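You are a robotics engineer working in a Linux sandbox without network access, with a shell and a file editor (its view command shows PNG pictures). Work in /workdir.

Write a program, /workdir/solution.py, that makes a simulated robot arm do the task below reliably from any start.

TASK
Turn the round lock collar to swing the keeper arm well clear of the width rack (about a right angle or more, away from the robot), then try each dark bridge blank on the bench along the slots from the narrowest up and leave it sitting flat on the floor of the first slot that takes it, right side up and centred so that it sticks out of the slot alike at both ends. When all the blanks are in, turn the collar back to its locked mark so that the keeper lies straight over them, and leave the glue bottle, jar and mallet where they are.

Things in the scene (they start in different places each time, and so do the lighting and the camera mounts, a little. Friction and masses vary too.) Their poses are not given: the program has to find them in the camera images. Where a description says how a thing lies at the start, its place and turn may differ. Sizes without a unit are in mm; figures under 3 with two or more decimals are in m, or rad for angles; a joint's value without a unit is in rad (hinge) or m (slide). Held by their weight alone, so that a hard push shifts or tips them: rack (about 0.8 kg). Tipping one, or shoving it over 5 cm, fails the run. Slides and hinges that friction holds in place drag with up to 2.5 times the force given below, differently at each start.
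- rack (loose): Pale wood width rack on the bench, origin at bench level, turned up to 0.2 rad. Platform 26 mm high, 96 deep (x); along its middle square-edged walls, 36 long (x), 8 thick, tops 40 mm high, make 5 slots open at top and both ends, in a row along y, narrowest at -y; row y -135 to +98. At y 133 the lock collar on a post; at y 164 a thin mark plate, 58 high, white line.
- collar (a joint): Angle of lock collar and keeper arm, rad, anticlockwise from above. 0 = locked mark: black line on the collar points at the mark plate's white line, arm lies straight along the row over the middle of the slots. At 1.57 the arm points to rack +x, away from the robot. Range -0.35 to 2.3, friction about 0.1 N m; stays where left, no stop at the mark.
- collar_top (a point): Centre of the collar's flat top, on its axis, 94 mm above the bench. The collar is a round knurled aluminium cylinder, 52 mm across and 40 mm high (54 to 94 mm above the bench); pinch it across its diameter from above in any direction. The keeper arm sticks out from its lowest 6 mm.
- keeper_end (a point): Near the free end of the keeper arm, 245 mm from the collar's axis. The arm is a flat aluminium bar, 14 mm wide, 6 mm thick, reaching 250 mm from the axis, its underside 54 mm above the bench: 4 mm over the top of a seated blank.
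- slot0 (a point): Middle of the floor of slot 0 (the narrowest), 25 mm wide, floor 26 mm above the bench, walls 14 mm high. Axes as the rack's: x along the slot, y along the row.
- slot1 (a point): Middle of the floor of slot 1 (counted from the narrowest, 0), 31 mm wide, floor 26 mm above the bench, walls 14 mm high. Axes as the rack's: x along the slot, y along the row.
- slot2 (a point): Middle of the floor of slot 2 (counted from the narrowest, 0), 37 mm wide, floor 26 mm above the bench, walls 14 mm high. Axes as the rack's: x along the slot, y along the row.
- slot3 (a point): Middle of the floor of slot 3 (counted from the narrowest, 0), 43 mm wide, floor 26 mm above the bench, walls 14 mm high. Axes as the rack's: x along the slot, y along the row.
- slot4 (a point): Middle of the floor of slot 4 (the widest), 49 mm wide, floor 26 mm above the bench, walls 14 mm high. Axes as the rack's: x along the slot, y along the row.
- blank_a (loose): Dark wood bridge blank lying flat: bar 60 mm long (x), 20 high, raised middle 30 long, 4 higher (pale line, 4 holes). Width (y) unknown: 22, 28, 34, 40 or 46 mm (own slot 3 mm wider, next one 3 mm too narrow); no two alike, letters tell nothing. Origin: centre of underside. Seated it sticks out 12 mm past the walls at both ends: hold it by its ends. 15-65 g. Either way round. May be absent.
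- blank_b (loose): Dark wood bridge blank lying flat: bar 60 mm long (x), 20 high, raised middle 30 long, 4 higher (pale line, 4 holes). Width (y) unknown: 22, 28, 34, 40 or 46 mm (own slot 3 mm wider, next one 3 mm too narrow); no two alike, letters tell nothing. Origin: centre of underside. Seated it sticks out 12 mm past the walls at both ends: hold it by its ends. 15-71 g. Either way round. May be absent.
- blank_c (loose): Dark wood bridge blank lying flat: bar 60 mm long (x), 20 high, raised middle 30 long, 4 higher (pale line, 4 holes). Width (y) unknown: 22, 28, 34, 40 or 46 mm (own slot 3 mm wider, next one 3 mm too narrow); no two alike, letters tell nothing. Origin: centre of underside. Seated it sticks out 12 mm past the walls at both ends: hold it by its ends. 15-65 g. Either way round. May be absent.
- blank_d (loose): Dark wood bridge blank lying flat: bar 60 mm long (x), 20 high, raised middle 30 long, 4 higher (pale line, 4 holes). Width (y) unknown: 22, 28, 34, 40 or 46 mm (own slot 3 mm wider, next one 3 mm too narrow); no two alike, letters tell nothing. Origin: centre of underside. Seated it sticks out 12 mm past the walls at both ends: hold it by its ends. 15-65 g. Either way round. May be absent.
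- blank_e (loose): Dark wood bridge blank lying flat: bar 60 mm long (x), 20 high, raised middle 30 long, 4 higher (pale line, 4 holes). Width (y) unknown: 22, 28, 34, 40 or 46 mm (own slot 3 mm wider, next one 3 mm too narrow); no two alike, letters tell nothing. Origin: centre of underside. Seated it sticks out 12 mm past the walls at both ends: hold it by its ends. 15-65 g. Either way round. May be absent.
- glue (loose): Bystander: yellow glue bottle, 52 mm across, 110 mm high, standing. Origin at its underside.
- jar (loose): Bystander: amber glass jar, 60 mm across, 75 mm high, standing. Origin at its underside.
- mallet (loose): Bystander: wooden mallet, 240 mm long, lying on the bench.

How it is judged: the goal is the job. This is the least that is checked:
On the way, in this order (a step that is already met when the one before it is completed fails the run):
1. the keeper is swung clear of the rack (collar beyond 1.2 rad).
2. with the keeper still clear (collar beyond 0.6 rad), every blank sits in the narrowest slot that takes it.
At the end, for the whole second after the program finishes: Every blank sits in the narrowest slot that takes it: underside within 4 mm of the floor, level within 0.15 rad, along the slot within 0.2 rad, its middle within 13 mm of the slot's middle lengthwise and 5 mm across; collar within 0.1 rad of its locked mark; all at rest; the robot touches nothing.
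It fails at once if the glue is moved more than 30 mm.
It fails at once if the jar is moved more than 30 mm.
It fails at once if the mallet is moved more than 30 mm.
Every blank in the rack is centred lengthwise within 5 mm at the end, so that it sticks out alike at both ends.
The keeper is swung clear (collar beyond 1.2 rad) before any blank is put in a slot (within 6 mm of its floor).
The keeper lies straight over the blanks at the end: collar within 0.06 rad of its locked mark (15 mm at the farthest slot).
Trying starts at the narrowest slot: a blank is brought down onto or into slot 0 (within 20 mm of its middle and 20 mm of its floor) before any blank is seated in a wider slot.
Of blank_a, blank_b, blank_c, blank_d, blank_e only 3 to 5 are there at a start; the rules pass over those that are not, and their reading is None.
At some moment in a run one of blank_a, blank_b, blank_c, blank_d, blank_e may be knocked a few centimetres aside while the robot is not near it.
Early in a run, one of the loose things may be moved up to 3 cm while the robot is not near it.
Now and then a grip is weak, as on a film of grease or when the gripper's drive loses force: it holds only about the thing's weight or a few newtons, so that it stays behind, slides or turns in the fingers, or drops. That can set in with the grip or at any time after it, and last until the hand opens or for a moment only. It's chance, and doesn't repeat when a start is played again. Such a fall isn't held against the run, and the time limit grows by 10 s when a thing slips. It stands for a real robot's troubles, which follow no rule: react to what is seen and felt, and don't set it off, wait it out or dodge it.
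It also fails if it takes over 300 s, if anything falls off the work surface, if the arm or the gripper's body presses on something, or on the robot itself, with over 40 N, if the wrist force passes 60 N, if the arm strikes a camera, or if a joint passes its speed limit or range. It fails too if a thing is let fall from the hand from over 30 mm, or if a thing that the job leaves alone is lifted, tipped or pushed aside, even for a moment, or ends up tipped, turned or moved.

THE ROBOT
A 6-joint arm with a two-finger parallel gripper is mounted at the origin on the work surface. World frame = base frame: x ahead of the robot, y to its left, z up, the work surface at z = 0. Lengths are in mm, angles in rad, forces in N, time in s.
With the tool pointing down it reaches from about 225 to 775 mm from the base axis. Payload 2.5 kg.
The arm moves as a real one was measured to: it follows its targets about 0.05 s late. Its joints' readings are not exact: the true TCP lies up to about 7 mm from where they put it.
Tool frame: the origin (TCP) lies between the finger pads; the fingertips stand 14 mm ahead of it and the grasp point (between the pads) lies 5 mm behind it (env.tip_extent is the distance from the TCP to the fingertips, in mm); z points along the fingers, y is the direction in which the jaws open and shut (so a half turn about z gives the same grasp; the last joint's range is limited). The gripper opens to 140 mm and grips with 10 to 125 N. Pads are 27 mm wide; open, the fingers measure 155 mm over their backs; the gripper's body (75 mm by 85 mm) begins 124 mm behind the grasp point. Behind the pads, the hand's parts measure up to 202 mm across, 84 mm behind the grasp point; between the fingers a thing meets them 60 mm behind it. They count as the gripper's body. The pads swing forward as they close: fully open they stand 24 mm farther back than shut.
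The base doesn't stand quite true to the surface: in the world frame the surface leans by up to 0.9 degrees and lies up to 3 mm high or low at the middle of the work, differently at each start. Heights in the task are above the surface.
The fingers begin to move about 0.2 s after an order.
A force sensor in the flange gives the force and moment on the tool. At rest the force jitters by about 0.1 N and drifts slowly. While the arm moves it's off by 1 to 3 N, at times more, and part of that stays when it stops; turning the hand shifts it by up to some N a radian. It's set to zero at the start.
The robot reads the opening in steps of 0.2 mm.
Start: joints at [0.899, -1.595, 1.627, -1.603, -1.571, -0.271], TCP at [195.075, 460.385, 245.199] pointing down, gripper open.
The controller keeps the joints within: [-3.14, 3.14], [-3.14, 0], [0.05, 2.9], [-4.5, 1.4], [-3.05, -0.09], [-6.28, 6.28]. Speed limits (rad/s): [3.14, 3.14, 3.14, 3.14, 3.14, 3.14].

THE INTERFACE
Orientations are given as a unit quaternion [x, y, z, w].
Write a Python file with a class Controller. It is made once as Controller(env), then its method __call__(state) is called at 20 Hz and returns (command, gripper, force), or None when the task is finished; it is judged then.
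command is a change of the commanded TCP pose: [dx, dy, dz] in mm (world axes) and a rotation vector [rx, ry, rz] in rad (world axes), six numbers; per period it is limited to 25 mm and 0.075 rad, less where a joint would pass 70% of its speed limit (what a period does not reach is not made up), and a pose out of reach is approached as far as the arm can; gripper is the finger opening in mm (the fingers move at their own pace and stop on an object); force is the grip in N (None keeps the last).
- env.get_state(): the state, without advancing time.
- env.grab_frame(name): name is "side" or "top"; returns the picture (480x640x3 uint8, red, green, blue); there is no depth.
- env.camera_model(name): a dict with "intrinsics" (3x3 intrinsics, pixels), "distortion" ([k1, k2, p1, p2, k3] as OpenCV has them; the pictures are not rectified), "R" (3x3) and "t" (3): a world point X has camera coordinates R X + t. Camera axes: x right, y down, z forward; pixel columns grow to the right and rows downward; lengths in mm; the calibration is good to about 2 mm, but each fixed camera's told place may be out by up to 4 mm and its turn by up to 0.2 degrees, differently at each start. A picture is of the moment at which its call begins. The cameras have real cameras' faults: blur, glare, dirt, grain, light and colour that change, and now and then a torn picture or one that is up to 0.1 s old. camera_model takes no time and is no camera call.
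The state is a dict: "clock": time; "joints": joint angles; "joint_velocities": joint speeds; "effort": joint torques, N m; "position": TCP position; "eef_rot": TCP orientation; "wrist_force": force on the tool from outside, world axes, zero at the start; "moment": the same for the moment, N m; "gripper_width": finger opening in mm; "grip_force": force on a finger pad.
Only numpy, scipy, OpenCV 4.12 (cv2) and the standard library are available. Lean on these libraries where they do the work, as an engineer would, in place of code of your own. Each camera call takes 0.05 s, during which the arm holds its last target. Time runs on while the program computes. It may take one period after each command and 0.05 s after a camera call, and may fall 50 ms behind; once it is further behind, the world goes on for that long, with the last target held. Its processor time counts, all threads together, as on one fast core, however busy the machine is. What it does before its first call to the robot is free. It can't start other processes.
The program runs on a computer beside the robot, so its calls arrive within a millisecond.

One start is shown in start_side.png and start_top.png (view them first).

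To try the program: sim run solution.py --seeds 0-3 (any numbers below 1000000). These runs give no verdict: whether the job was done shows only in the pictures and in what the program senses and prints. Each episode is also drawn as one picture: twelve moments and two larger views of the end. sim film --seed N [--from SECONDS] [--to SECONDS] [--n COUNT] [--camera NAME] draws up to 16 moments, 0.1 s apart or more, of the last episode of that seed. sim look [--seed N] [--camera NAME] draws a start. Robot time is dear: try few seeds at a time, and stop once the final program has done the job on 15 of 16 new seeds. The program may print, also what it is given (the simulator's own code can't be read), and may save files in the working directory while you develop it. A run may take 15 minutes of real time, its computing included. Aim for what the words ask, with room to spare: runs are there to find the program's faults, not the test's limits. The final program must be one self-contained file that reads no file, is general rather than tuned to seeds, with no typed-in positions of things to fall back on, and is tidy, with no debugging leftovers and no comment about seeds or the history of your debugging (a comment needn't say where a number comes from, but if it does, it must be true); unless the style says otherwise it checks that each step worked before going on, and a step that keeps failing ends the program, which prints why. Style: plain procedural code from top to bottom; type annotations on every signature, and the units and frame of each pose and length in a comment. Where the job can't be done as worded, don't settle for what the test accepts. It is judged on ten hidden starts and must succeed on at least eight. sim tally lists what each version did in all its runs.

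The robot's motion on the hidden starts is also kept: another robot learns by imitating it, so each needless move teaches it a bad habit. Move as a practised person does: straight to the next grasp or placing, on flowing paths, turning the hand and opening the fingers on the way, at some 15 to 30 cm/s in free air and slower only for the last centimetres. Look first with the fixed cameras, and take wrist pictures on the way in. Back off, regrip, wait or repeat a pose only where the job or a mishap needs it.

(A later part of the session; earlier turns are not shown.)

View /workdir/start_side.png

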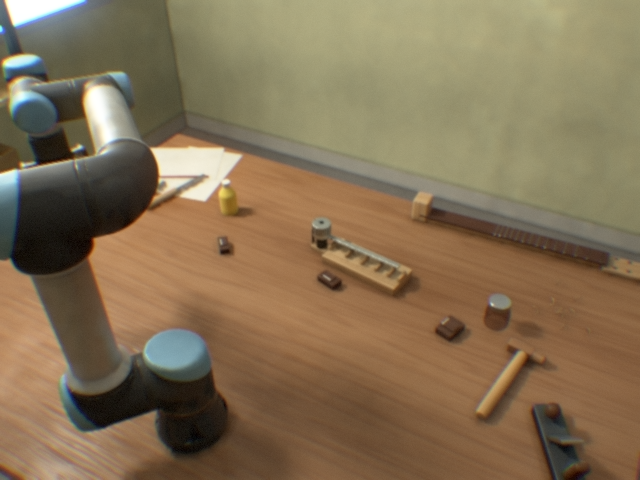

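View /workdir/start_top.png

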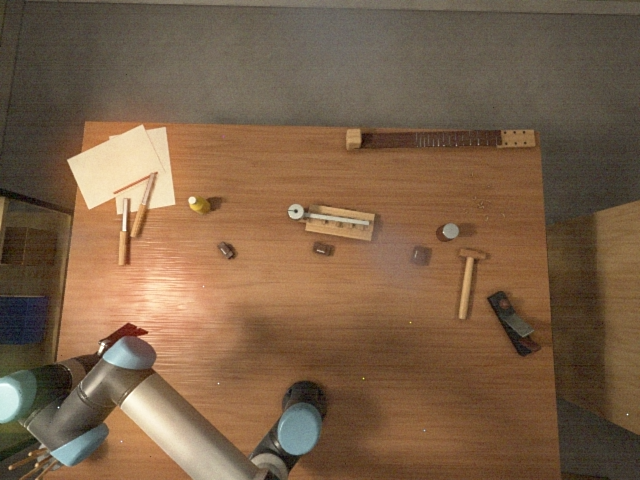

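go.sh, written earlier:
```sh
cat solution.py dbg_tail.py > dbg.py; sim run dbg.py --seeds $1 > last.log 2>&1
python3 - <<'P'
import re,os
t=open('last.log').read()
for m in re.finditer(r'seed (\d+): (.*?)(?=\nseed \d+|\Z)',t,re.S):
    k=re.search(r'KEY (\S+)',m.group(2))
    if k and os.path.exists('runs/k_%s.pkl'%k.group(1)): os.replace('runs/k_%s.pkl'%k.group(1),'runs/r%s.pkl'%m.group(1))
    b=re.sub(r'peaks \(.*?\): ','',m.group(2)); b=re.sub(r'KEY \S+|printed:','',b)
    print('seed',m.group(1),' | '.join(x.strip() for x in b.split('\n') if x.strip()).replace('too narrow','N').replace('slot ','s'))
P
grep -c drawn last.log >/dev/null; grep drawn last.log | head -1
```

```bash
cd /workdir && wc -l solution.py && sed -n 1,520p solution.py
```

```bash
cd /workdir && sed -n 520,980p solution.py
```

```bash
cd /workdir && sed -n '980,$p' solution.py
```

```bash
cd /workdir && cat dbg_tail.py go.sh ed.py rl.py o4.py pv.py pv2.py sm.py ev.py; ls runs old data | head -100
```

```text
1392 solution.py
"""Swing the keeper clear, seat each bridge blank in the narrowest slot that takes it, and lock up.

Units are mm, rad, N and s throughout; moments are in N m. Frames:
  world  the robot's base frame, as the joint readings give it.
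  seen   the world frame as the top camera gives it, with z measured from the bench. It differs
         from the world frame by a few mm; that offset is felt out while turning the collar.
  rack   origin on the bench under the rack, x along the slots, y along the row.
  blank  origin in the middle of the underside, x along the bar, pale line on the +y side.
A hand pose is [x, y, z, heading, tilt x, tilt y] of the TCP in the world frame, where the heading
is the direction in which the jaws open and the tilts are small turns away from straight down.
"""
from __future__ import annotations

from dataclasses import dataclass, field
from itertools import permutations, product
from typing import Any, Callable, Generator, Iterable, Optional

import cv2
import numpy as np
from scipy.ndimage import gaussian_filter1d
from scipy.optimize import least_squares, linear_sum_assignment
from scipy.spatial import ConvexHull
from scipy.spatial.transform import Rotation

Array = np.ndarray
Command = tuple[Array, float, float]
Steps = Generator[Command, None, Any]
Layers = list[tuple[Array, int]]  # convex solids (corner points, colour number), back to front

# The rack and the blanks: mm, rack frame.
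SLOT_Y = (-114.5, -78.5, -36.5, 11.5, 65.5)
FLOOR_Z, WALL_Z, SEATED_TOP_Z = 26.0, 40.0, 50.0
COLLAR_Y, COLLAR_TOP_Z, COLLAR_DIAMETER = 133.0, 94.0, 52.0
BLANK_LENGTH, BLANK_HEIGHT = 60.0, 24.0
APPARENT_WIDTHS = np.array([21.3, 27.4, 33.1, 39.0, 44.2])  # the five widths as the fit reads them
LINE_INSET = 7.5  # from a blank's long edge to its pale line
SEARCH_AREA = (220, 830, -560, 560)  # x from, x to, y from, y to: mm, seen frame

# The collar's angles: rad from the locked mark.
KEEPER_OPEN, KEEPER_CLEAR, KEEPER_LOCKED = 1.66, 1.4, 0.03

# The hand.
PERIOD = 0.05  # s
CRUISE_SPEED, HOVER_SPEED, TRY_SPEED, TOUCH_SPEED = 280.0, 90.0, 14.0, 7.0  # mm/s
SPEED_UP, SLOW_DOWN = 900.0, 600.0  # mm/s^2
TURN_RADIUS = 200.0  # mm of path that count as one rad of heading
CLEARANCE = 15.0  # mm kept above things on the way
BLANK_OPENING, COLLAR_OPENING = 80.0, 86.0  # mm
BLANK_GRIP, COLLAR_GRIP = 40.0, 70.0  # N
TIP_HEIGHT = 8.0  # mm from a held blank's underside up to the fingertips
COLLAR_TIP_Z = 75.0  # mm from the bench up to the fingertips on the collar
COLLAR_PRESS = 20.0  # N downward, to keep the rack from turning with the collar
PRESS_LEVER = 45.0  # mm from the collar's axis toward the platform, where that press should bear
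JOINT_STIFFNESS = np.array([6000.0, 6000, 6000, 1200, 1200, 1200])  # N m/rad
WRIST_TO_TCP = 330.0  # mm; the force sensor's moments are about the wrist centre
ATTEMPTS = 4
UP = np.array([0.0, 0.0, 1.0])

# A blank's look is the vector below: its pose (mm and rad, seen frame), its width (mm), the run of
# its shadow per mm of height, and how far from that pose the side camera sees it (mm).
X, Y, Z, YAW, WIDTH, SHADE_X, SHADE_Y, SIDE_X, SIDE_Y = range(9)
XY, POSE, SHADE, SIDE = slice(X, Z), slice(X, WIDTH), slice(SHADE_X, SIDE_X), slice(SIDE_X, None)


class StepFailed(Exception):
    """A step of the job kept failing; the text says which."""


@dataclass
class Camera:
    name: str
    intrinsics: Array  # pixels
    distortion: Array
    rotation: Array  # world to camera
    translation: Array  # mm
    centre: Array  # mm, world frame


@dataclass
class Picture:
    camera: Camera
    image: Array  # RGB, scaled to a mean of 100
    visible: Array  # 1 where the arm hides nothing


@dataclass
class Patch:
    """The part of a picture that a model is compared with."""
    camera: Camera
    origin: tuple[int, int]  # pixels
    grid: Array  # homogeneous pixel coordinates over the bounding box
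    keep: Array  # flat indices of the pixels in use
    ramps: Array  # lets the backdrop's colour vary across the patch
    seen: Array  # RGB of the pixels in use
    share: float  # part of the wanted region that is visible


@dataclass
class Contact:
    height: float  # of the TCP when it began, mm, world frame
    load: Array  # force and moment that it adds, world axes
    firm: bool


@dataclass(eq=False)
class Blank:
    look: Array
    odds: Array  # chance that each slot is its own
    side_misfit: float  # how well the side camera matched it where it lies
    spot: Array  # x, y, z, yaw where it was first found on the bench: mm and rad, seen frame
    trim: float = 0.0  # the cell's trim when it was seated, mm
    first_slot: int = 0  # narrower slots have already refused it
    slot: Optional[int] = None  # set while it is seated


@dataclass
class Cell:
    """All that the program knows about the robot and the bench."""
    env: Any
    state: dict[str, Any] = field(default_factory=dict)
    cameras: dict[str, Camera] = field(default_factory=dict)
    target: Array = field(default_factory=lambda: np.zeros(6))  # hand pose last ordered
    previous: Array = field(default_factory=lambda: np.zeros(6))  # and the one before
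    home: Array = field(default_factory=lambda: np.zeros(3))  # starting TCP, mm, world frame
    opening: float = COLLAR_OPENING  # mm
    grip: float = COLLAR_GRIP  # N
    held: float = 0.0  # mm between the pads of the blank in the hand, 0 if there is none
    rack: Array = field(default_factory=lambda: np.zeros(4))  # x, y, z, yaw: mm and rad, seen frame
    collar: float = 0.0  # rad from the locked mark
    rack_view: Optional[Picture] = None  # side picture from when the rack's pose was last measured
    shade: Array = field(default_factory=lambda: np.zeros(2))  # run of the shadows per mm of height
    side_shift: Array = field(default_factory=lambda: np.zeros(2))  # side camera minus top camera, mm
    blanks: list[Blank] = field(default_factory=list)
    bystanders: list[Array] = field(default_factory=list)  # x, y, radius, height: mm, seen frame
    offset: Array = field(default_factory=lambda: np.zeros(2))  # world minus seen, mm
    trim: float = 0.0  # mm along the slots, learnt from how the seated blanks came to lie
    height_clues: list[Array] = field(default_factory=list)  # weighted equations for the bench plane
    bench: Array = field(default_factory=lambda: np.zeros(3))  # world z = bench . (1, x, y), mm
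    bench_touched: bool = False
    floor_touched: bool = False


# ---------------------------------------------------------------------------------- geometry

def place(points: Array, x: float, y: float, z: float, yaw: float) -> Array:
    """Turn points (mm) by yaw about z, then shift them."""
    c, s = np.cos(yaw), np.sin(yaw)
    return np.asarray(points, float) @ np.array([[c, s, 0], [-s, c, 0], [0, 0, 1]]) + (x, y, z)


def box(x0: float, x1: float, y0: float, y1: float, z0: float, z1: float) -> Array:
    """Corners of a box (mm), which may be flat."""
    return np.array(list(product({x0, x1}, {y0, y1}, {z0, z1})), float)


CIRCLE = np.array([(np.cos(a), np.sin(a), 0) for a in np.arange(16) * np.pi / 8])


def drum(x: float, y: float, radius: float, z0: float, z1: float) -> Array:
    """Rim points of an upright cylinder (mm), which may be flat."""
    return np.vstack([CIRCLE * radius + (x, y, z) for z in {z0, z1}])


def direction(angle: float) -> Array:
    return np.array([np.cos(angle), np.sin(angle)])


def nearest_heading(heading: float, near: float) -> float:
    """Of the headings that give the same grasp, the one closest to `near` (rad)."""
    return near + (heading - near + np.pi / 2) % np.pi - np.pi / 2


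def changed(look: Array, which: Any, values: Any) -> Array:
    new = look.copy()
    new[which] = values
    return new


def on_rack(rack: Array, x: float, y: float) -> Array:
    """Seen-frame x, y of a rack-frame point (mm)."""
    return place((x, y, 0), *rack)[:2]


def in_rack_frame(rack: Array, point: Array) -> Array:
    """Rack-frame x, y of a seen-frame point (mm)."""
    return place((*(point[:2] - rack[:2]), 0), 0, 0, 0, -rack[YAW])[:2]


def over_rack(rack: Array, point: Array, margin: float) -> bool:
    """Whether a seen-frame point lies within `margin` (mm) of the platform."""
    x, y = in_rack_frame(rack, point)
    return abs(x) < 48 + margin and -135 - margin < y < 98 + margin


def arm_axes(joints: Array) -> tuple[Array, Array]:
    """A point (mm) on each of the six joint axes and their directions, world frame."""
    ahead = np.append(direction(joints[0]), 0)
    left = np.cross(UP, ahead)
    pitch = np.cumsum(joints[1:4])
    upper, fore, wrist = (np.cos(a) * ahead - np.sin(a) * UP for a in (*pitch[:2], pitch[2] + np.pi / 2))
    shoulder = 162.5 * UP
    elbow = shoulder + 425 * upper
    knuckle = elbow + 392.2 * fore
    centre = knuckle + 133.3 * left + 99.7 * wrist
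    tool = Rotation.from_rotvec(joints[4] * wrist).apply(left)
    return (np.array([shoulder, shoulder, elbow, knuckle, centre, centre]),
            np.array([UP, left, left, left, wrist, tool]))


# ---------------------------------------------------------------------------------- pictures

def make_camera(name: str, told: dict[str, Any]) -> Camera:
    rotation, translation = np.array(told["R"]), np.array(told["t"])
    return Camera(name, np.array(told["intrinsics"]), np.array(told["distortion"]),
                  rotation, translation, -rotation.T @ translation)


def project(camera: Camera, points: Array) -> Array:
    """Pixels of points (mm); much quicker than cv2.projectPoints on large grids."""
    local = points @ camera.rotation.T + camera.translation
    flat = local[..., :2] / local[..., 2:]
    r2 = flat[..., :1] ** 2 + flat[..., 1:] ** 2
    flat *= 1 + r2 * (camera.distortion[0] + r2 * camera.distortion[1])
    return flat * camera.intrinsics.diagonal()[:2] + camera.intrinsics[:2, 2]


def unhidden(camera: Camera, state: dict[str, Any]) -> Array:
    """Mask of the pixels that the arm, taken as a set of capsules (mm, world frame), leaves free."""
    (shoulder, _, elbow, knuckle, centre, _), (_, left, *_) = arm_axes(state["joints"])
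    _, jaw, down = Rotation.from_quat(state["eef_rot"]).as_matrix().T
    tcp, half = state["position"], state["gripper_width"] / 2
    capsules = [(np.zeros(3), shoulder, 80), (shoulder, shoulder + 150 * left, 75),
                (shoulder + 138 * left, elbow + 138 * left, 65), (elbow + 10 * left, elbow + 150 * left, 64),
                (elbow, knuckle, 47), (knuckle - 12 * left, knuckle + 140 * left, 48),
                (knuckle + 133 * left, centre, 48), (centre - 15 * down, tcp - 150 * down, 50)]
    for out in (jaw, -jaw):
        capsules += [(tcp + (half + 4) * out, tcp + (half + 10) * out - 50 * down, 18),
                     (tcp + (half + 12) * out - 70 * down, tcp + 30 * out - 130 * down, 28)]
    mask = np.ones((480, 640), np.uint8)
    for *ends, radius in capsules:
        rims = [project(camera, end) + CIRCLE[:, :2] * radius * camera.intrinsics[0, 0]
                / (camera.rotation @ end + camera.translation)[2] for end in ends]
        cv2.fillConvexPoly(mask, cv2.convexHull(np.vstack(rims).astype(np.int32)), 0)
    return mask


def take_picture(cell: Cell, name: str, steady: bool = True) -> Picture:
    """One frame or, if `steady`, the median of three, which drops grain and torn frames."""
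    frames = [cell.env.grab_frame(name) for _ in range(3 if steady else 1)]
    image, *others = (frame * np.float32(100 / frame[::4, ::4].mean()) for frame in frames)
    if steady:
        image = np.clip(image, np.minimum(*others), np.maximum(*others))
    return Picture(cell.cameras[name], image, unhidden(cell.cameras[name], cell.state))


def sample(picture: Picture, points: Array) -> tuple[Array, Array]:
    """Colour and visibility at a rows x columns array of points (mm, seen frame)."""
    pixels = project(picture.camera, points).astype(np.float32)
    return (cv2.remap(picture.image, pixels, None, cv2.INTER_LINEAR, borderMode=cv2.BORDER_REPLICATE),
            cv2.remap(picture.visible, pixels, None, cv2.INTER_NEAREST))


def plan_view(picture: Picture, z: float, step: float) -> tuple[Array, Array]:
    """The search area at height z redrawn at `step` mm a pixel, and each pixel's seen-frame point."""
    xs, ys = np.arange(*SEARCH_AREA[:2], step), np.arange(*SEARCH_AREA[2:], step)
    points = np.stack(np.broadcast_arrays(xs[None], ys[:, None], z), -1)
    return sample(picture, points)[0], points


def peaks(score: Array, spacing: int, floor: float, count: int) -> tuple[Array, Array]:
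    """Rows and columns of the highest local maxima."""
    top = (score == cv2.dilate(score, np.ones((2 * spacing + 1,) * 2))) & (score > floor)
    return tuple(np.argwhere(top)[np.argsort(-score[top])][:count].T)


def paleness(colours: Array) -> Array:
    """Tells the rack and the collar from the bench."""
    return np.log(colours[..., 1] + colours[..., 2] + 10)


def metalness(colours: Array) -> Array:
    """High on bare metal, low on wood, in light and shade alike."""
    return np.log(colours[..., 2] + 5) - 0.6 * np.log(colours[..., 0] + 5)


def darkness(colours: Array) -> Array:
    """Tells the blanks from the rack."""
    return -np.log(colours[..., 0] + 5)


# ---------------------------------------------------------------------------------- model fitting

def shadow(points: Array, look: Array) -> Array:
    return points + (points[:, 2:] - look[Z]) * (look[SHADE_X], look[SHADE_Y], -1)


def pose_for(camera: Camera, look: Array) -> Array:
    """A thing's x, y, z, yaw as this camera sees it (mm, rad)."""
    return look[POSE] + (*look[SIDE], 0, 0) if camera.name == "side" else look[POSE]


def blank_layers(camera: Camera, look: Array) -> Layers:
    """Colours: 0 shadow, 1 long sides, 2 near end, 3 top, 4 pale line, 5 backdrop. Blank frame, mm."""
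    pose, half = pose_for(camera, look), look[WIDTH] / 2
    end = np.copysign(29.5, (camera.centre - pose[:3])[:2] @ direction(pose[YAW]))
    line = half - LINE_INSET
    solids = [(box(-29.5, 29.5, -half, half, 0, 20), 1), (box(end, end, -half, half, 0, 20), 2),
              (box(-29.5, 29.5, -half, half, 20, 20), 3), (box(-15, 15, 2.4 - half, half - 2.4, 20, 24), 1),
              (box(-15, 15, 2.4 - half, half - 2.4, 24, 24), 3),
              (box(-12.7, 12.7, line - 1.5, line + 1.5, 24.5, 24.5), 4)]
    layers = [(place(points, *pose), colour) for points, colour in solids]
    return [(shadow(layers[0][0], look), 0)] + layers


# A tie (a, b, ratio, weight) draws colour a toward ratio times colour b.
COLOUR_TIES = {"top": [(1, 3, 0.7, 15), (2, 3, 0.7, 15), (0, 5, 0.65, 5)],
               "side": [(1, 3, 0.5, 3), (2, 3, 0.5, 3), (0, 5, 0.7, 5)]}


def cut_patch(picture: Picture, solids: list[Array], margin: int, avoid: Iterable[Array] = ()) -> Patch:
    """The visible pixels within `margin` of some convex solids (mm), less those of `avoid`."""
    mask = np.zeros_like(picture.visible)
    outline = lambda solid: cv2.convexHull(np.round(project(picture.camera, solid)).astype(np.int32))
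    for solid in solids:
        cv2.fillConvexPoly(mask, outline(solid), 1)
        cv2.polylines(mask, [outline(solid)], True, 1, 2 * margin + 1)
    u0, v0, width, height = cv2.boundingRect(mask)
    wanted = max(np.count_nonzero(mask), 1)
    for solid in avoid:
        cv2.fillConvexPoly(mask, outline(solid), 0)
    window = np.s_[v0:v0 + height, u0:u0 + width]
    keep = np.flatnonzero(mask[window] & picture.visible[window])
    v, u = np.mgrid[:height, :width]
    grid = np.array([u, v, np.ones_like(u)], np.float32)
    ramps = (grid[:2].reshape(2, -1)[:, keep] - np.float32([[width / 2], [height / 2]])) / 20
    return Patch(picture.camera, (u0, v0), grid, keep, ramps,
                 picture.image[window].reshape(-1, 3)[keep], len(keep) / wanted)


def draw(patch: Patch, look: Array) -> Array:
    """Each colour's share in each pixel of the patch; edges are soft, so this is smooth in `look`."""
    layers = blank_layers(patch.camera, look)
    shares = np.zeros((2 + max(colour for _, colour in layers), *patch.grid.shape[1:]), np.float32)
    shares[-1] = 1
    pixels = (project(patch.camera, np.vstack([points for points, _ in layers])) - patch.origin).astype(np.float32)
    for points, colour in reversed(layers):
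        hull, pixels = cv2.convexHull(pixels[-len(points):])[:, 0], pixels[:-len(points)]
        u, v, width, height = cv2.boundingRect(hull)
        rows, columns = slice(max(v - 2, 0), max(v + height + 2, 0)), slice(max(u - 2, 0), max(u + width + 2, 0))
        uncovered = shares[-1, rows, columns]
        if len(hull) < 3 or uncovered.size == 0:
            continue
        edges = np.concatenate([hull[1:], hull[:1]]) - hull
        edges /= 0.55 * np.hypot(edges[:, :1], edges[:, 1:]) + 1e-9
        lines = np.array([-edges[:, 1], edges[:, 0], edges[:, 1] * hull[:, 0] - edges[:, 0] * hull[:, 1]]).T
        depth = (lines @ patch.grid[:, rows, columns].reshape(3, -1)).min(0).reshape(uncovered.shape)
        cover = (0.5 + 0.5 * np.tanh(depth)) * uncovered
        shares[colour, rows, columns] += cover
        uncovered -= cover
    if patch.camera.name == "side":  # its lens is soft
        shares = np.array([cv2.GaussianBlur(share, (7, 7), 1.0) for share in shares])
    flat = shares.reshape(len(shares), -1)[:, patch.keep]
    return np.vstack([flat, flat[-1] * patch.ramps])


def colour_solver(patch: Patch, shares: Array, weights: Any = 1) -> Array:
    """The matrix that takes the patch's pixels to the model's best colours."""
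    normal = (shares * weights) @ shares.T + 1e-3 * np.eye(len(shares))
    for a, b, ratio, weight in COLOUR_TIES[patch.camera.name]:
        normal[[a, a, b, b], [a, b, a, b]] += weight * np.array([1, -ratio, -ratio, ratio ** 2])
    return np.linalg.inv(normal).astype(np.float32) @ (shares * weights)


def colours_of(patch: Patch, look: Array) -> Array:
    return colour_solver(patch, draw(patch, look)) @ patch.seen


def misfit(patch: Patch, look: Array) -> float:
    """The part of the patch's variance that the model leaves unexplained."""
    shares = draw(patch, look)
    error = patch.seen - shares.T @ (colour_solver(patch, shares) @ patch.seen)
    return float((error ** 2).mean() / (patch.seen.var(0).mean() + 1e-3))


def best_of(patch: Patch, looks: Iterable[Array]) -> Array:
    return min(looks, key=lambda look: misfit(patch, look))


def fit(patches: list[Patch], start: Array, spread: dict[int, float], rounds: int) -> Array:
    """Refine the entries named in `spread` (their prior widths) by robust Gauss-Newton steps."""
    free, sigma = list(spread), np.array(list(spread.values()), float)
    look = start.copy()
    for _ in range(rounds):
        hessian = np.diag(3 / sigma ** 2)
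        gradient = hessian @ (start - look)[free]
        for patch in patches:
            shares = draw(patch, look)
            squares = ((patch.seen - shares.T @ (colour_solver(patch, shares) @ patch.seen)) ** 2).sum(1)
            noise = squares.mean() + 1e-3
            weights = 1 / (1 + squares / (6 * noise))
            scale = np.sqrt(weights / noise)[:, None]
            solver = colour_solver(patch, shares, weights)
            colours = solver @ patch.seen
            slopes = [(draw(patch, changed(look, k, look[k] + step)) - shares).T @ colours / step
                      for k, step in zip(free, sigma / 50)]
            jacobian = np.array([((slope - shares.T @ (solver @ slope)) * scale).ravel() for slope in slopes])
            hessian = hessian + jacobian @ jacobian.T
            gradient = gradient + jacobian @ ((patch.seen - shares.T @ colours) * scale).ravel()
        change = np.linalg.solve(hessian, gradient)
        look[free] += np.clip(1.3 * change, -sigma / 2, sigma / 2)
        if np.abs(change / sigma).max() < 0.015:
            break
    return look


def shifts(look: Array, which: slice, reach: float, step: float) -> list[Array]:
    """Copies of a look with one x, y pair moved over a square grid (mm)."""
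    steps = np.arange(-reach, reach + 1, step)
    return [changed(look, which, look[which] + shift) for shift in product(steps, steps)]


# ---------------------------------------------------------------------------------- finding the rack

def spot_keeper(picture: Picture, axis: Array) -> tuple[float, float]:
    """Angle (rad from seen -y) and contrast of the best grey bar out from an axis (mm, seen frame)."""
    angles = np.arange(-0.8, 2.8, 0.015)[:, None, None]
    radii = np.arange(60.0, 245, 6)[None, :, None]
    along = np.concatenate([np.sin(angles), -np.cos(angles), 0 * angles], -1)
    (left, shown_left), (bar, _), (right, shown_right) = (
        sample(picture, (*axis, 60) + radii * along + aside * np.cross(UP, along)) for aside in (-14, 0, 14))
    shown = shown_left & shown_right
    contrast = metalness(bar) - np.maximum(metalness(left), metalness(right))
    score = (np.clip(contrast, -0.1, 0.3) * shown).sum(1) / np.maximum(shown.sum(1), 12)
    return float(angles[score.argmax(), 0, 0]), float(score.max())


def spot_discs(top: Picture, z: float, radius: float) -> Array:
    """Seen-frame x, y of the likeliest bright metal discs of this radius at height z (mm)."""
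    step = 3.0
    view, points = plan_view(top, z, step)
    half = int(1.5 * radius / step)
    stencil = (np.hypot(*np.mgrid[-half:half + 1, -half:half + 1]) * step < radius).astype(np.float32)
    score = cv2.matchTemplate(metalness(view), stencil, cv2.TM_CCOEFF_NORMED)
    return points[half:, half:][peaks(score, 8, 0.3, 6)][:, :2]


def find_edges(top: Picture, points: Array, normals: Array, feature: Callable[[Array], Array],
               reach: float) -> tuple[Array, Array]:
    """How far along each normal (mm) the feature falls most steeply, and whether that edge shows."""
    steps = np.arange(-reach, reach + 0.1, 0.5)
    colours, shown = sample(top, points[:, None] + steps[:, None] * normals[:, None])
    fall = -gaussian_filter1d(feature(colours), 2.5, axis=1, order=1, mode="nearest")
    weights = np.maximum(fall - 0.6 * fall.max(1, keepdims=True), 0)
    return weights @ steps / (weights.sum(1) + 1e-9), shown.all(1) & (fall.max(1) > 0.006)


def solve_robustly(rows: Array, values: Array) -> Array:
    """Least squares that pays little heed to residuals well over a millimetre."""
    return least_squares(lambda x: rows @ x - values, np.zeros(rows.shape[1]), lambda _: rows,
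                         loss="cauchy", f_scale=0.7, x_scale="jac", ftol=1e-4).x


def measure_rack(cell: Cell, top: Picture) -> bool:
    """Refine the rack's pose from the rims of its platform and collar, if enough of them shows."""
    rim = [((48 * s, y, FLOOR_Z), (s, 0, 0)) for s in (1, -1) for y in range(-128, 92, 6)]
    rim += [((x * s, -135, FLOOR_Z), (0, -1, 0)) for s in (1, -1) for x in range(24, 44, 2)]
    rim += [((x * s, 98, FLOOR_Z), (0, 1, 0)) for s in (1, -1) for x in range(34, 44)]
    rim += [(out * COLLAR_DIAMETER / 2 + (0, COLLAR_Y, COLLAR_TOP_Z), out) for out in np.vstack([CIRCLE] * 2)]
    points, normals = np.array(rim, float).transpose(1, 0, 2)
    turning = points[:, 0] * normals[:, 1] - points[:, 1] * normals[:, 0]
    near_rim = points[:, 0] == -48  # its side face shows too, so it may seem to lie farther out
    rows = np.column_stack([normals[:, :2], turning, near_rim, points[:, 2] == FLOOR_Z, points[:, 2] > FLOOR_Z])
    rack = cell.rack.copy()
    for _ in range(3):
        misses, shown = find_edges(top, place(points, *rack), place(normals, 0, 0, 0, rack[YAW]), paleness, 7)
        if shown.mean() < 0.5 or min(np.sum(shown & (normals[:, 1] * s > 0.7)) for s in (1, -1)) < 8:
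            return False
        dx, dy, turn, *_ = solve_robustly(np.vstack([rows[shown], 0.3 * np.eye(6)]), np.append(misses[shown], [0] * 6))
        rack[XY], rack[YAW] = on_rack(rack, dx, dy), rack[YAW] + turn
    if np.mean(np.abs(misses[shown]) < 2.5) < 0.6:
        return False
    cell.rack = rack
    return True


def measure_collar(cell: Cell, top: Picture) -> bool:
    """Read the collar's angle from the keeper's two edges, if they show."""
    axis = on_rack(cell.rack, 0, COLLAR_Y)
    angle, contrast = spot_keeper(top, axis)
    radii, sides = np.array(list(product(range(60, 245, 5), (1, -1))), float).T
    points = place(np.column_stack([7 * sides, -radii, 0 * radii]), *axis, 60, angle)
    misses, shown = find_edges(top, points, place(np.outer(sides, (1, 0, 0)), 0, 0, 0, angle), metalness, 6)
    if contrast < 0.08 or shown.sum() < 20:
        return False
    turn, _ = solve_robustly(np.column_stack([radii * sides, sides ** 2])[shown], misses[shown])
    cell.collar = angle + turn - cell.rack[YAW]
    return True


def find_rack(cell: Cell, top: Picture) -> bool:
    """Find the rack afresh: the disc that has a keeper, then the platform that goes with it."""
    axes = [*spot_discs(top, COLLAR_TOP_Z, COLLAR_DIAMETER / 2), on_rack(cell.rack, 0, COLLAR_Y)]
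    axis = max(axes, key=lambda axis: spot_keeper(top, axis)[1])
    yaws = np.arange(-0.6, 0.6, 0.01)
    rim = [(sign * x, y, FLOOR_Z) for x in (42, 54) for sign in (-1, 1) for y in range(-260, -40, 8)]
    colours, shown = sample(top, np.array([place(rim, *axis, 0, yaw) for yaw in yaws]))
    (inside, outside), (inside_shown, outside_shown) = np.split(paleness(colours), 2, 1), np.split(shown, 2, 1)
    yaw = yaws[(np.clip(inside - outside, -0.2, 0.2) * inside_shown * outside_shown).mean(1).argmax()]
    cell.rack = np.append(place((0, -COLLAR_Y, 0), *axis, 0, yaw), yaw)
    return measure_rack(cell, top) and measure_collar(cell, top)


def look_at_rack(cell: Cell) -> Picture:
    """Take top pictures until the rack is found in one, and return that one."""
    for _ in range(ATTEMPTS):
        top = take_picture(cell, "top")
        if find_rack(cell, top):
            return top
    raise StepFailed("the rack and its keeper are not to be made out")
```

```text


def rack_has_moved(cell: Cell) -> bool:
    """Glance with the side camera: does the platform match its last picture better elsewhere?"""
    xs, ys = np.arange(-100, 100, 2.0), np.arange(-185, 145, 2.0)
    points = place(np.stack(np.broadcast_arrays(xs[None], ys[:, None], FLOOR_Z), -1), *cell.rack)
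    (old, old_shown), (new, new_shown) = (
        sample(picture, points) for picture in (cell.rack_view, take_picture(cell, "side", steady=False)))
    old, new = (cv2.GaussianBlur(image, (0, 0), 1) - cv2.GaussianBlur(image, (0, 0), 4)
                for image in (paleness(old), paleness(new)))
    shown = cv2.erode(old_shown & new_shown, np.ones((9, 9)))
    reach = 20  # pixels of 2 mm
    if shown[reach:-reach, reach:-reach].mean() < 0.3:
        return False
    score = cv2.matchTemplate(new * shown, (old * shown)[reach:-reach, reach:-reach], cv2.TM_CCORR)
    return score.max() > 1.25 * score[reach - 1:reach + 2, reach - 1:reach + 2].max()


def filled_slots(cell: Cell) -> list[int]:
    return [blank.slot for blank in cell.blanks if blank.slot is not None]


def loose_blanks(cell: Cell) -> list[Blank]:
    return [blank for blank in cell.blanks if blank.slot is None]


def footprint(camera: Camera, look: Array, margin: float = 0.0) -> Array:
    """Corners (mm) of a blank as this camera sees it, grown by `margin`."""
    x, y = BLANK_LENGTH / 2 + margin, look[WIDTH] / 2 + margin
    return place(box(-x, x, -y, y, 0, BLANK_HEIGHT), *pose_for(camera, look))


def find_bystanders(cell: Cell, top: Picture) -> None:
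    """Note the two tall things to fly over: the yellow bottle and the jar with its metal lid."""
    view, points = plan_view(top, 50, 4)
    red, green, blue = cv2.split(np.log(view + 5))
    yellow = cv2.GaussianBlur(2 * green - red - blue, (0, 0), 4) - cv2.GaussianBlur(2 * green - red - blue, (0, 0), 12)
    cell.bystanders = [np.array([*point[:2], 40, 110]) for point in points[peaks(yellow, 8, -np.inf, 1)]]
    lids = [lid for lid in spot_discs(top, 75, 30) if not over_rack(cell.rack, lid, 80)]
    cell.bystanders += [np.array([*lid, 40, 75]) for lid in lids[:2]]


# ---------------------------------------------------------------------------------- finding the blanks

def spot_lines(top: Picture, z: float) -> list[Array]:
    """Short pale lines on dark ground at height z, as x, y, angle (mm and rad, seen frame)."""
    view, points = plan_view(top, z, 2.5)
    red, _, blue = cv2.split(view)
    ground = cv2.medianBlur(np.clip(red, 1, 255).astype(np.uint8), 61).astype(np.float32)
    dark = 1 - cv2.GaussianBlur(cv2.morphologyEx(red, cv2.MORPH_OPEN, np.ones((3, 3))), (0, 0), 2) / ground
    ridge = cv2.GaussianBlur(cv2.morphologyEx(blue, cv2.MORPH_TOPHAT, np.ones((5, 5))) / ground, (0, 0), 1.5)
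    comb = [(along, across, 0) for across in (-5, 0, 5) for along in range(-10, 11, 4)]
    trials = np.array(list(product((-2, 0, 2), (-2, 0, 2), np.arange(36) * np.pi / 36)))
    combs = np.array([place(comb, dx, dy, 0, angle) for dx, dy, angle in trials])
    lines = []
    for spot in zip(*peaks(ridge * np.clip(dark, 0, 1), 8, 0.004, 24)):
        colours, shown = sample(top, combs + points[spot])
        left, middle, right = np.split(colours[..., 2], 3, axis=1)
        score = np.sort(middle - np.maximum(left, right), axis=1)[:, :4].mean(1) / ground[spot]
        if score.max() > 0.05 and dark[spot] > 0.07 and shown.all():
            lines.append(trials[score.argmax()] + (*points[spot][:2], 0))
    return lines


def looks_from_line(line: Array, z: float, widths: Iterable[float], shade: Array, flips: Iterable[int]) -> list[Array]:
    """The blanks, resting at height z (mm), that could carry this pale line."""
    yaws = [line[2] + flip * np.pi for flip in flips]
    return [np.array([*place((0, LINE_INSET - width / 2, 0), *line[:2], z, yaw), yaw, width, *shade, 0, 0])
            for yaw, width in product(yaws, widths)]


def find_shade_and_shift(cell: Cell, top: Picture, side: Picture, lines: list[Array]) -> None:
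    """Find from a few blanks how the two cameras disagree and which way the shadows fall."""
    def cost(picture: Picture, shade: Array, shift: Array) -> float:
        return sum(np.log(min(misfit(patch, changed(look, SIDE, shift))
                              for look in looks_from_line(line, 0, (25, 38), shade, (0, 1))))
                   for line, patch in zip(lines, patches[picture.camera.name]) if patch.share > 0.5)

    patches = {picture.camera.name: [cut_patch(picture, [drum(*line[:2], 54, 0, BLANK_HEIGHT)], 1, rack_solids(cell))
                                     for line in lines] for picture in (top, side)}
    steps = (-12.0, -4.0, 4.0, 12.0)
    cell.side_shift = min(map(np.array, product(steps, steps)), key=lambda shift: cost(side, np.zeros(2), shift))
    cell.shade = min((1.1 * direction(angle) for angle in np.arange(8) * np.pi / 4),
                     key=lambda shade: cost(top, shade, cell.side_shift) + cost(side, shade, cell.side_shift))


def blank_patch(picture: Picture, look: Array, margin: int, avoid: Iterable[Array] = ()) -> Patch:
    corners = footprint(picture.camera, look)
    return cut_patch(picture, [corners, shadow(corners, look)], margin, avoid)


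def rack_solids(cell: Cell) -> list[Array]:
    """The rack as solids (mm, seen frame) for a patch to avoid."""
    return [place(solid, *cell.rack) for solid in (box(-54, 54, -141, 104, 0, 28), drum(0, COLLAR_Y, 38, 0, COLLAR_TOP_Z))]


def measure_blank(cell: Cell, top: Picture, side: Picture, line: Array) -> Optional[Blank]:
    """Fit a blank on the bench to both pictures, starting from its line; None if it is no blank."""
    avoid = rack_solids(cell)
    around = cut_patch(top, [drum(*line[:2], 50, 0, BLANK_HEIGHT)], 1, avoid)
    if around.share < 0.5:
        return None
    loose = {X: 5, Y: 5, YAW: 0.2, WIDTH: 8, SHADE_X: 0.4, SHADE_Y: 0.4}
    options = [fit([around], best_of(around, looks), loose, 3)
               for looks in (looks_from_line(line, 0, APPARENT_WIDTHS, cell.shade, [flip]) for flip in (0, 1))]
    options.sort(key=lambda look: misfit(around, look))
    if misfit(around, options[0]) > 0.5:
        return None
    options[0][SIDE] = cell.side_shift
    wide = blank_patch(side, options[0], 6, avoid)
    patches = [around]
    if wide.share > 0.5:
        aligned = best_of(wide, shifts(options[0], SIDE, 8, 8))
        aligned = fit([wide], aligned, {SIDE_X: 10, SIDE_Y: 10}, 3)
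        options = [changed(look, SIDE, aligned[SIDE]) for look in options]
        patches.append(blank_patch(side, aligned, 4, avoid))
    if misfit(around, options[1]) > 1.8 * misfit(around, options[0]):
        options.pop()
    options = [fit(patches, look, {**loose, SIDE_X: 8, SIDE_Y: 8}, 7) for look in options]
    look = min(options, key=lambda look: np.prod([misfit(patch, look) for patch in patches]))
    if not is_blank(blank_patch(top, look, 3, avoid), look):
        return None
    odds = np.exp(-0.5 * ((APPARENT_WIDTHS - look[WIDTH]) / 1.3) ** 2) + 1e-4
    return Blank(look, odds / odds.sum(), misfit(patches[-1], look), look[POSE].copy())


def is_blank(patch: Patch, look: Array) -> bool:
    """Whether the top camera shows a dark bar with a pale line here."""
    _, _, _, top, line, ground = colours_of(patch, look)[:6]
    return (misfit(patch, look) < 0.38 and 15 < look[WIDTH] < 51
            and top[0] < 0.93 * ground[0] and line[2] - top[2] > max(ground[0] - top[0], 0.1 * ground[0]))


def find_bench_blanks(cell: Cell, top: Picture, side: Picture, lines: list[Array]) -> list[Blank]:
    found: list[Blank] = []
    for line in lines:
        if all(np.linalg.norm(line[:2] - blank.look[:2]) > 35 for blank in found):
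            blank = measure_blank(cell, top, side, line)
            found += [blank] if blank else []
    return found


def bench_lines(cell: Cell, top: Picture) -> list[Array]:
    collar = on_rack(cell.rack, 0, COLLAR_Y)
    return [line for line in spot_lines(top, BLANK_HEIGHT)
            if not over_rack(cell.rack, line, 10) and np.linalg.norm(line[:2] - collar) > 45]


def share_out_slots(cell: Cell) -> None:
    """Sharpen the loose blanks' odds with the fact that no two blanks are alike."""
    blanks = loose_blanks(cell)
    free = [slot for slot in range(len(SLOT_Y)) if slot not in filled_slots(cell)]
    if len(blanks) > len(free):
        raise StepFailed("there seem to be more blanks than free slots")
    odds = np.zeros((len(blanks), len(SLOT_Y)))
    for slots in permutations(free, len(blanks)):
        odds[range(len(blanks)), slots] += np.prod([blank.odds[slot] + 1e-9 for blank, slot in zip(blanks, slots)])
    for blank, row in zip(blanks, odds):
        if blank.odds.max() < 1:
            blank.odds = 0.999 * row / row.sum() + 1e-4


def follow_blank(cell: Cell, blank: Blank, side: Picture) -> str:
    """Check a blank in a side picture: it is "there", has "moved" (to its new look) or is "lost"."""
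    camera = side.camera
    others = [other for other in loose_blanks(cell) if other is not blank]
    avoid = rack_solids(cell) + [footprint(camera, other.look, 6) for other in others]
    limit = 1.5 * blank.side_misfit + 0.08
    patch = blank_patch(side, blank.look, 4, avoid)
    if patch.share < 0.5 or blank.look[Z] > 0:
        return "there"
    look = fit([patch], blank.look, {X: 8, Y: 8, YAW: 0.3}, 2)
    if np.linalg.norm(look[:2] - blank.look[:2]) < 2.5 and misfit(patch, blank.look) < limit:
        return "there"
    side = take_picture(cell, "side")
    around = cut_patch(side, [drum(*pose_for(camera, blank.look)[:2], 110, 0, BLANK_HEIGHT)], 0, avoid)
    look = best_of(around, shifts(blank.look, XY, 72, 12))
    around = cut_patch(side, [drum(*pose_for(camera, look)[:2], 50, 0, BLANK_HEIGHT)], 3, avoid)
    look = best_of(around, [fit([around], changed(look, YAW, yaw), {X: 14, Y: 14, YAW: 0.5}, 6)
                                         for yaw in look[YAW] + np.arange(8) * np.pi / 4])
    patch = blank_patch(side, look, 4, avoid)
    if patch.share < 0.6 or misfit(patch, look) > limit:
        return "lost"
    turned = abs(nearest_heading(look[YAW] - blank.look[YAW], 0)) > 0.12
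    if np.linalg.norm(look[:2] - blank.look[:2]) < 3 and not turned:
        return "there"
    print("the blank has been moved")
    blank.look = look
    return "moved"


def follow_blanks(cell: Cell, blanks: list[Blank]) -> set[str]:
    """Glance at some blanks with the side camera; returns what `follow_blank` says of them."""
    side = take_picture(cell, "side", steady=False)
    return {follow_blank(cell, blank, side) for blank in blanks}


def seating_error(cell: Cell, top: Picture, slot: int) -> Optional[float]:
    """How far (mm, rack x) the blank in a slot is off centre: inf if it is gone, None if it is hidden.

    This goes by the blank's far end, where its dark top meets the pale platform.
    """
    ys = SLOT_Y[slot] + np.linspace(-0.3, 0.3, 7) * APPARENT_WIDTHS[slot]
    rows = place([[(x, y, FLOOR_Z + 20) for y in ys] for x in (BLANK_LENGTH / 2, -20, 20, 38)], *cell.rack)
    colours, shown = sample(top, rows)
    if not shown.all():
        return None
    misses, found = find_edges(top, rows[0], place([(1, 0, 0)] * len(ys), 0, 0, 0, cell.rack[YAW]), darkness, 9)
    _, near, far, beyond = np.median(darkness(colours), axis=1)
    return float(np.median(misses)) if found.sum() > 3 and min(near, far) > beyond + 0.15 else np.inf


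def check_seating(cell: Cell, top: Picture) -> list[Blank]:
    """The seated blanks that show to be gone or off centre; they count as loose again."""
    displaced, errors = [], []
    for blank in cell.blanks:
        error = None if blank.slot is None else seating_error(cell, top, blank.slot)
        if error is not None and abs(error) < 9:
            errors.append(error - blank.trim)
        if error is not None and abs(error) > 4:
            print(f"the blank in slot {blank.slot} is not where it should be")
            blank.slot = None
            displaced.append(blank)
    if errors:
        cell.trim = -0.7 * float(np.median(errors))
    return displaced


def find_on_rack(cell: Cell, top: Picture, blank: Blank) -> bool:
    """Look for a blank that lies astray on the rack: a pale line on dark wood that no seated one explains.

    Its new look has z = FLOOR_Z if it has only slid along its own slot, and WALL_Z if it may lie anyhow.
    """
    own, width = blank.odds.argmax(), APPARENT_WIDTHS[blank.odds.argmax()]
    platform = sample(top, place([[(x, y, FLOOR_Z) for y in range(-130, 95, 5)] for x in (-42, 42)], *cell.rack))[0]
    face = [(x, y * width, 20) for x in (-25, -20, -8, 0, 8, 20, 25) for y in (-0.4, -0.2, 0, 0.2, 0.4)]
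    edge = [(x, y * (width / 2 + 4), 20) for x in range(-24, 25, 6) for y in (-1, 1)]
    edge += [(x, y * width, 20) for x in (-35, 35) for y in (-0.3, 0, 0.3)]
    found = []
    for line in spot_lines(top, SEATED_TOP_Z):
        x, y = in_rack_frame(cell.rack, line)
        along_slots = abs(nearest_heading(line[2] - cell.rack[YAW], 0)) < 0.2 and abs(x) < 12
        if not over_rack(cell.rack, line, 30) or (along_slots and any(
                abs(y - SLOT_Y[slot]) < APPARENT_WIDTHS[slot] / 2 + 1 for slot in filled_slots(cell))):
            continue
        looks = [look for turn in np.arange(-0.12, 0.13, 0.04)
                 for look in looks_from_line(line + (0, 0, turn), FLOOR_Z, [width], cell.shade, (0, 1))]
        inside, outside = (darkness(sample(top, np.array([place(points, *look[POSE]) for look in looks]))[0])
                           for points in (face, edge))
        best = (np.percentile(inside, 25, axis=1) + inside.mean(1) - outside.mean(1)).argmax()
        stripe = sample(top, place([[(x, 0, 0) for x in range(-8, 9, 4)]], *line[:2], SEATED_TOP_Z, line[2]))[0]
        depth = np.percentile(inside[best], 25) - np.median(darkness(platform))
        whiteness = np.median(metalness(stripe)) - np.median(metalness(platform))
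        found.append((depth + 2 * whiteness, looks[best]))
    score, look = max(found, key=lambda item: item[0], default=(0, None))
    if score < 0.3:
        return False
    x, y = in_rack_frame(cell.rack, look)
    in_own_slot = (blank.odds[own] == 1 and abs(y - SLOT_Y[own]) < 4 and abs(x) < 46
                   and abs(nearest_heading(look[YAW] - cell.rack[YAW], 0)) < 0.25)
    if in_own_slot and abs(x) < 24:
        look[POSE] = (*on_rack(cell.rack, x, SLOT_Y[own]), FLOOR_Z, cell.rack[YAW])
    blank.look = changed(look, Z, FLOOR_Z if in_own_slot else WALL_Z)
    return True


def fingers_fit(cell: Cell, blank: Blank, heading: float, opening: float) -> bool:
    """Whether the fingers, this far open (mm), can come down round a blank without meeting anything."""
    camera = cell.cameras["top"]
    solids = [footprint(camera, other.look) for other in loose_blanks(cell) if other is not blank]
    solids += [place(solid, *cell.rack) for solid in (box(-48, 48, -135, 98, 0, 0), box(-30, 30, 98, 168, 0, 0))]
    outlines = [cv2.convexHull(solid[:, :2].astype(np.float32)) for solid in solids]
    reach = opening / 2 + 13
    hand = cv2.convexHull(place(box(-reach, reach, -16, 16, 0, 0), *blank.look[:3], heading)[:, :2].astype(np.float32))
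    return all(cv2.intersectConvexConvex(hand, outline)[0] <= 0 for outline in outlines)


# ---------------------------------------------------------------------------------- the bench's height

def plane_terms(point: Array) -> Array:
    return np.array([1.0, point[0], point[1]])


def add_height_clue(cell: Cell, terms: Array, value: float, spread: float) -> None:
    """Add the equation terms . bench = value +- spread (mm) and solve for the bench plane again."""
    cell.height_clues.append(np.append(terms, value) / spread)
    clues = np.array(cell.height_clues)
    cell.bench = np.linalg.lstsq(clues[:, :3], clues[:, 3], rcond=None)[0]


def guess_bench(cell: Cell) -> None:
    """A first plane: roughly level at z = 0, leaning as the blanks' parallax between the cameras says."""
    middle = np.mean([blank.look[:2] for blank in cell.blanks], axis=0)
    add_height_clue(cell, plane_terms(middle), 0, 5)
    add_height_clue(cell, np.array([0, 1, 0]), 0, 0.008)
    add_height_clue(cell, np.array([0, 0, 1]), 0, 0.008)
    mean_shift = np.mean([blank.look[SIDE] for blank in cell.blanks], axis=0)
    for blank in cell.blanks:
        side, top = ((blank.look[:2] - cell.cameras[name].centre[:2]) / cell.cameras[name].centre[2]
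                     for name in ("side", "top"))
        rise = (blank.look[SIDE] - mean_shift) @ (side - top) / np.sum((side - top) ** 2)
        add_height_clue(cell, plane_terms(blank.look) - plane_terms(middle), rise, 2)


def to_world(cell: Cell, point: Array) -> Array:
    """World x, y of a seen-frame point (mm)."""
    return point[:2] + cell.offset


def bench_z(cell: Cell, point: Array) -> float:
    """World z of the bench under a point (mm)."""
    return float(cell.bench @ plane_terms(point))


# ---------------------------------------------------------------------------------- moving

def orientation(pose: Array) -> Rotation:
    down = Rotation.from_matrix([[0, 1, 0], [1, 0, 0], [0, 0, -1]])
    return Rotation.from_rotvec((*pose[4:], 0)) * Rotation.from_rotvec((0, 0, pose[3])) * down


def order(cell: Cell, pose: Array) -> Command:
    """The command that takes the hand to this pose in one period."""
    turn = (orientation(pose) * orientation(cell.target).inv()).as_rotvec()
    cell.previous, cell.target = cell.target, np.array(pose, float)
    return np.append((cell.target - cell.previous)[:3], turn), cell.opening, cell.grip


def moved_by(cell: Cell, x: float, y: float, z: float) -> Array:
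    """The ordered hand pose, shifted (mm, world frame)."""
    return cell.target + (x, y, z, 0, 0, 0)


def hand_pose(point: Array, z: float, heading: float) -> Array:
    """The hand pointing straight down (mm and rad, world frame)."""
    return np.array([point[0], point[1], z, heading, 0, 0])


def tip_reach(cell: Cell, opening: float) -> float:
    """From the TCP down to the fingertips (mm); the pads swing back as they open."""
    return cell.env.tip_extent - 24 * (opening / 140) ** 2.45


def hang(cell: Cell) -> float:
    """From the TCP down to the lowest point of the hand and its load (mm)."""
    return tip_reach(cell, BLANK_LENGTH) + (TIP_HEIGHT if cell.held else 0)


def dropped(cell: Cell) -> bool:
    return cell.held > 0 and cell.state["gripper_width"] < cell.held - 8


def follow(cell: Cell, corners: list[Array], end_speed: float = 0.0, rounding: float = 11.0) -> Steps:
    """Flow through hand poses, rounding the corners (mm); brakes early if the blank is dropped."""
    metric = np.array([1, 1, 1, TURN_RADIUS, TURN_RADIUS, TURN_RADIUS])
    corners = np.array([cell.target, *corners]) * metric
    marks = np.append(0, np.cumsum(np.linalg.norm(np.diff(corners, axis=0), axis=1) + 1e-6))
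    count = max(int(marks[-1]), 20)
    path = np.column_stack([np.interp(np.linspace(0, marks[-1], count), marks, column) for column in corners.T])
    mirrored = np.pad(path, ((count - 1, count - 1), (0, 0)), "reflect", reflect_type="odd")
    sigma = min(rounding * count / marks[-1], count / 5)
    path = gaussian_filter1d(mirrored, sigma, axis=0)[count - 1:2 * count - 1]
    lengths = np.linalg.norm(np.diff(path, axis=0), axis=1) + 1e-9
    bend = np.linalg.norm(np.diff(np.diff(path, axis=0) / lengths[:, None], axis=0), axis=1) / lengths[1:]
    start_speed = np.linalg.norm((cell.target - cell.previous) * metric) / PERIOD
    speed = np.array([start_speed, *np.minimum(np.sqrt(SPEED_UP / (bend + 1e-9)), CRUISE_SPEED), end_speed])
    for k in range(1, count):
        speed[k] = min(speed[k], np.sqrt(speed[k - 1] ** 2 + 2 * SPEED_UP * lengths[k - 1]))
    for k in reversed(range(count - 1)):
        speed[k] = min(speed[k], np.sqrt(speed[k + 1] ** 2 + 2 * SLOW_DOWN * lengths[k]))
    times = np.append(0, np.cumsum(2 * lengths / (speed[1:] + speed[:-1])))
    for moment in np.linspace(0, times[-1], int(times[-1] / PERIOD) + 2)[1:]:
        if dropped(cell):
            yield from brake(cell)
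            return
        yield order(cell, np.array([np.interp(moment, times, column) for column in path.T]) / metric)


def brake(cell: Cell) -> Steps:
    while np.linalg.norm((cell.target - cell.previous)[:3]) > 1.5:
        yield order(cell, cell.target + 0.55 * (cell.target - cell.previous))
    yield order(cell, cell.target)


def obstacles(cell: Cell) -> Array:
    """Everything to fly over, as upright cylinders: x, y (world frame), radius and height, in mm."""
    rack = cell.rack
    things = [(*on_rack(rack, 0, y), 30, WALL_Z) for y in range(-120, 100, 30)]
    things += [(*on_rack(rack, 0, SLOT_Y[slot]), 25, SEATED_TOP_Z) for slot in filled_slots(cell)]
    things += [(*on_rack(rack, 0, COLLAR_Y), 26, COLLAR_TOP_Z), (*on_rack(rack, 0, 164), 15, 58)]
    things += [(*on_rack(rack, *(r * direction(cell.collar - np.pi / 2) + (0, COLLAR_Y))), 12, 60)
               for r in range(40, 251, 30)]
    things += [(*blank.look[:2], 30, blank.look[Z] + BLANK_HEIGHT) for blank in loose_blanks(cell)]
    return np.array(things + cell.bystanders) + (*cell.offset, 0, 0)


def travel(cell: Cell, goal: Array, end_speed: float = 0.0) -> Steps:
    """Go to a hand pose along the line that a string would take, drawn taut over all in the way."""
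    share = np.linspace(0, 1, 41)
    route = cell.target + share[:, None] * (goal - cell.target)
    things = obstacles(cell)
    apart = things[None, :, :2] - route[:, None, :2]
    jaws = direction(route[:, 3]).T[:, None]
    along = np.abs((apart * jaws).sum(-1)) - max(cell.opening, BLANK_LENGTH) / 2 - 14
    across = np.abs(apart[..., 0] * jaws[..., 1] - apart[..., 1] * jaws[..., 0]) - (23 if cell.held else 14)
    near = np.hypot(np.maximum(along, 0), np.maximum(across, 0)) < things[:, 2] + 20
    tops = np.maximum((near * things[:, 3]).max(1), BLANK_HEIGHT)
    needed = tops + [bench_z(cell, pose) for pose in route] + hang(cell) + CLEARANCE
    route[:, 2] = np.maximum(route[:, 2], needed)
    hull = ConvexHull(np.vstack([np.column_stack([share, route[:, 2]]), (0, -1e3), (1, -1e3)])).vertices
    yield from follow(cell, [*route[np.sort(hull[hull < len(route)])], goal], end_speed)


def wait_for_fingers(cell: Cell, done: Callable[[float], bool]) -> Steps:
    """Hold still until `done` accepts the opening (mm), for a second at most."""
    for _ in range(20):
        yield order(cell, cell.target)
        if done(cell.state["gripper_width"]):
            return


def let_go(cell: Cell, opening: float) -> Steps:
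    cell.opening, cell.held = opening, 0.0
    yield from wait_for_fingers(cell, lambda width: width > opening - 10)


def wrench(cell: Cell) -> Array:
    return np.append(cell.state["wrist_force"], cell.state["moment"])


def creep_down(cell: Cell, lowest: float, speed: float) -> Steps:
    """Sink until something bears the hand (returns that Contact) or the TCP is at `lowest` (mm, world z)."""
    recent, heights = [wrench(cell)], [cell.state["position"][2]]
    while cell.target[2] > lowest and not dropped(cell):
        yield order(cell, moved_by(cell, 0, 0, -speed * PERIOD))
        free, height = np.median(recent[-5:], axis=0), cell.state["position"][2]
        if (wrench(cell) - free)[2] > 2.5 or wrench(cell)[2] > 12:
            yield order(cell, cell.target)
            if (wrench(cell) - free)[2] > 4 or wrench(cell)[2] > 12:
                return Contact(height, wrench(cell) - free, True)
        recent.append(wrench(cell))
        heights.append(height)
        if cell.held and len(recent) > 6:  # a weak grip lets the blank slide, so the force stays small
            rise = recent[-3:] - np.median(recent[-9:-3], axis=0)
            if rise[:, 2].min() > 0.5 and (rise[:, 2] + 3 * np.hypot(rise[:, 3], rise[:, 4])).min() > 0.9:
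                return Contact(heights[-3], rise.mean(0), False)
    return None


# ---------------------------------------------------------------------------------- the collar

def servo_load(cell: Cell) -> Array:
    """The wrench on the hand as the joints' giving way tells it (like `wrench`, but free of drift)."""
    points, axes = arm_axes(cell.state["joints"])
    levers = (np.array([cell.state["position"], points[5]])[:, None] - points) / 1000
    at_tcp, at_wrist = (np.vstack([np.cross(axes, lever).T, axes.T]) for lever in levers)
    due = cell.previous + 0.1 * (cell.target - cell.previous)  # the arm runs most of a period late
    give = np.append((cell.state["position"] - due[:3]) / 1000,
                     (Rotation.from_quat(cell.state["eef_rot"]) * orientation(due).inv()).as_rotvec())
    torques = JOINT_STIFFNESS * np.linalg.solve(at_tcp, give)
    torques[5] = 0  # the last joint lags because it is turning
```

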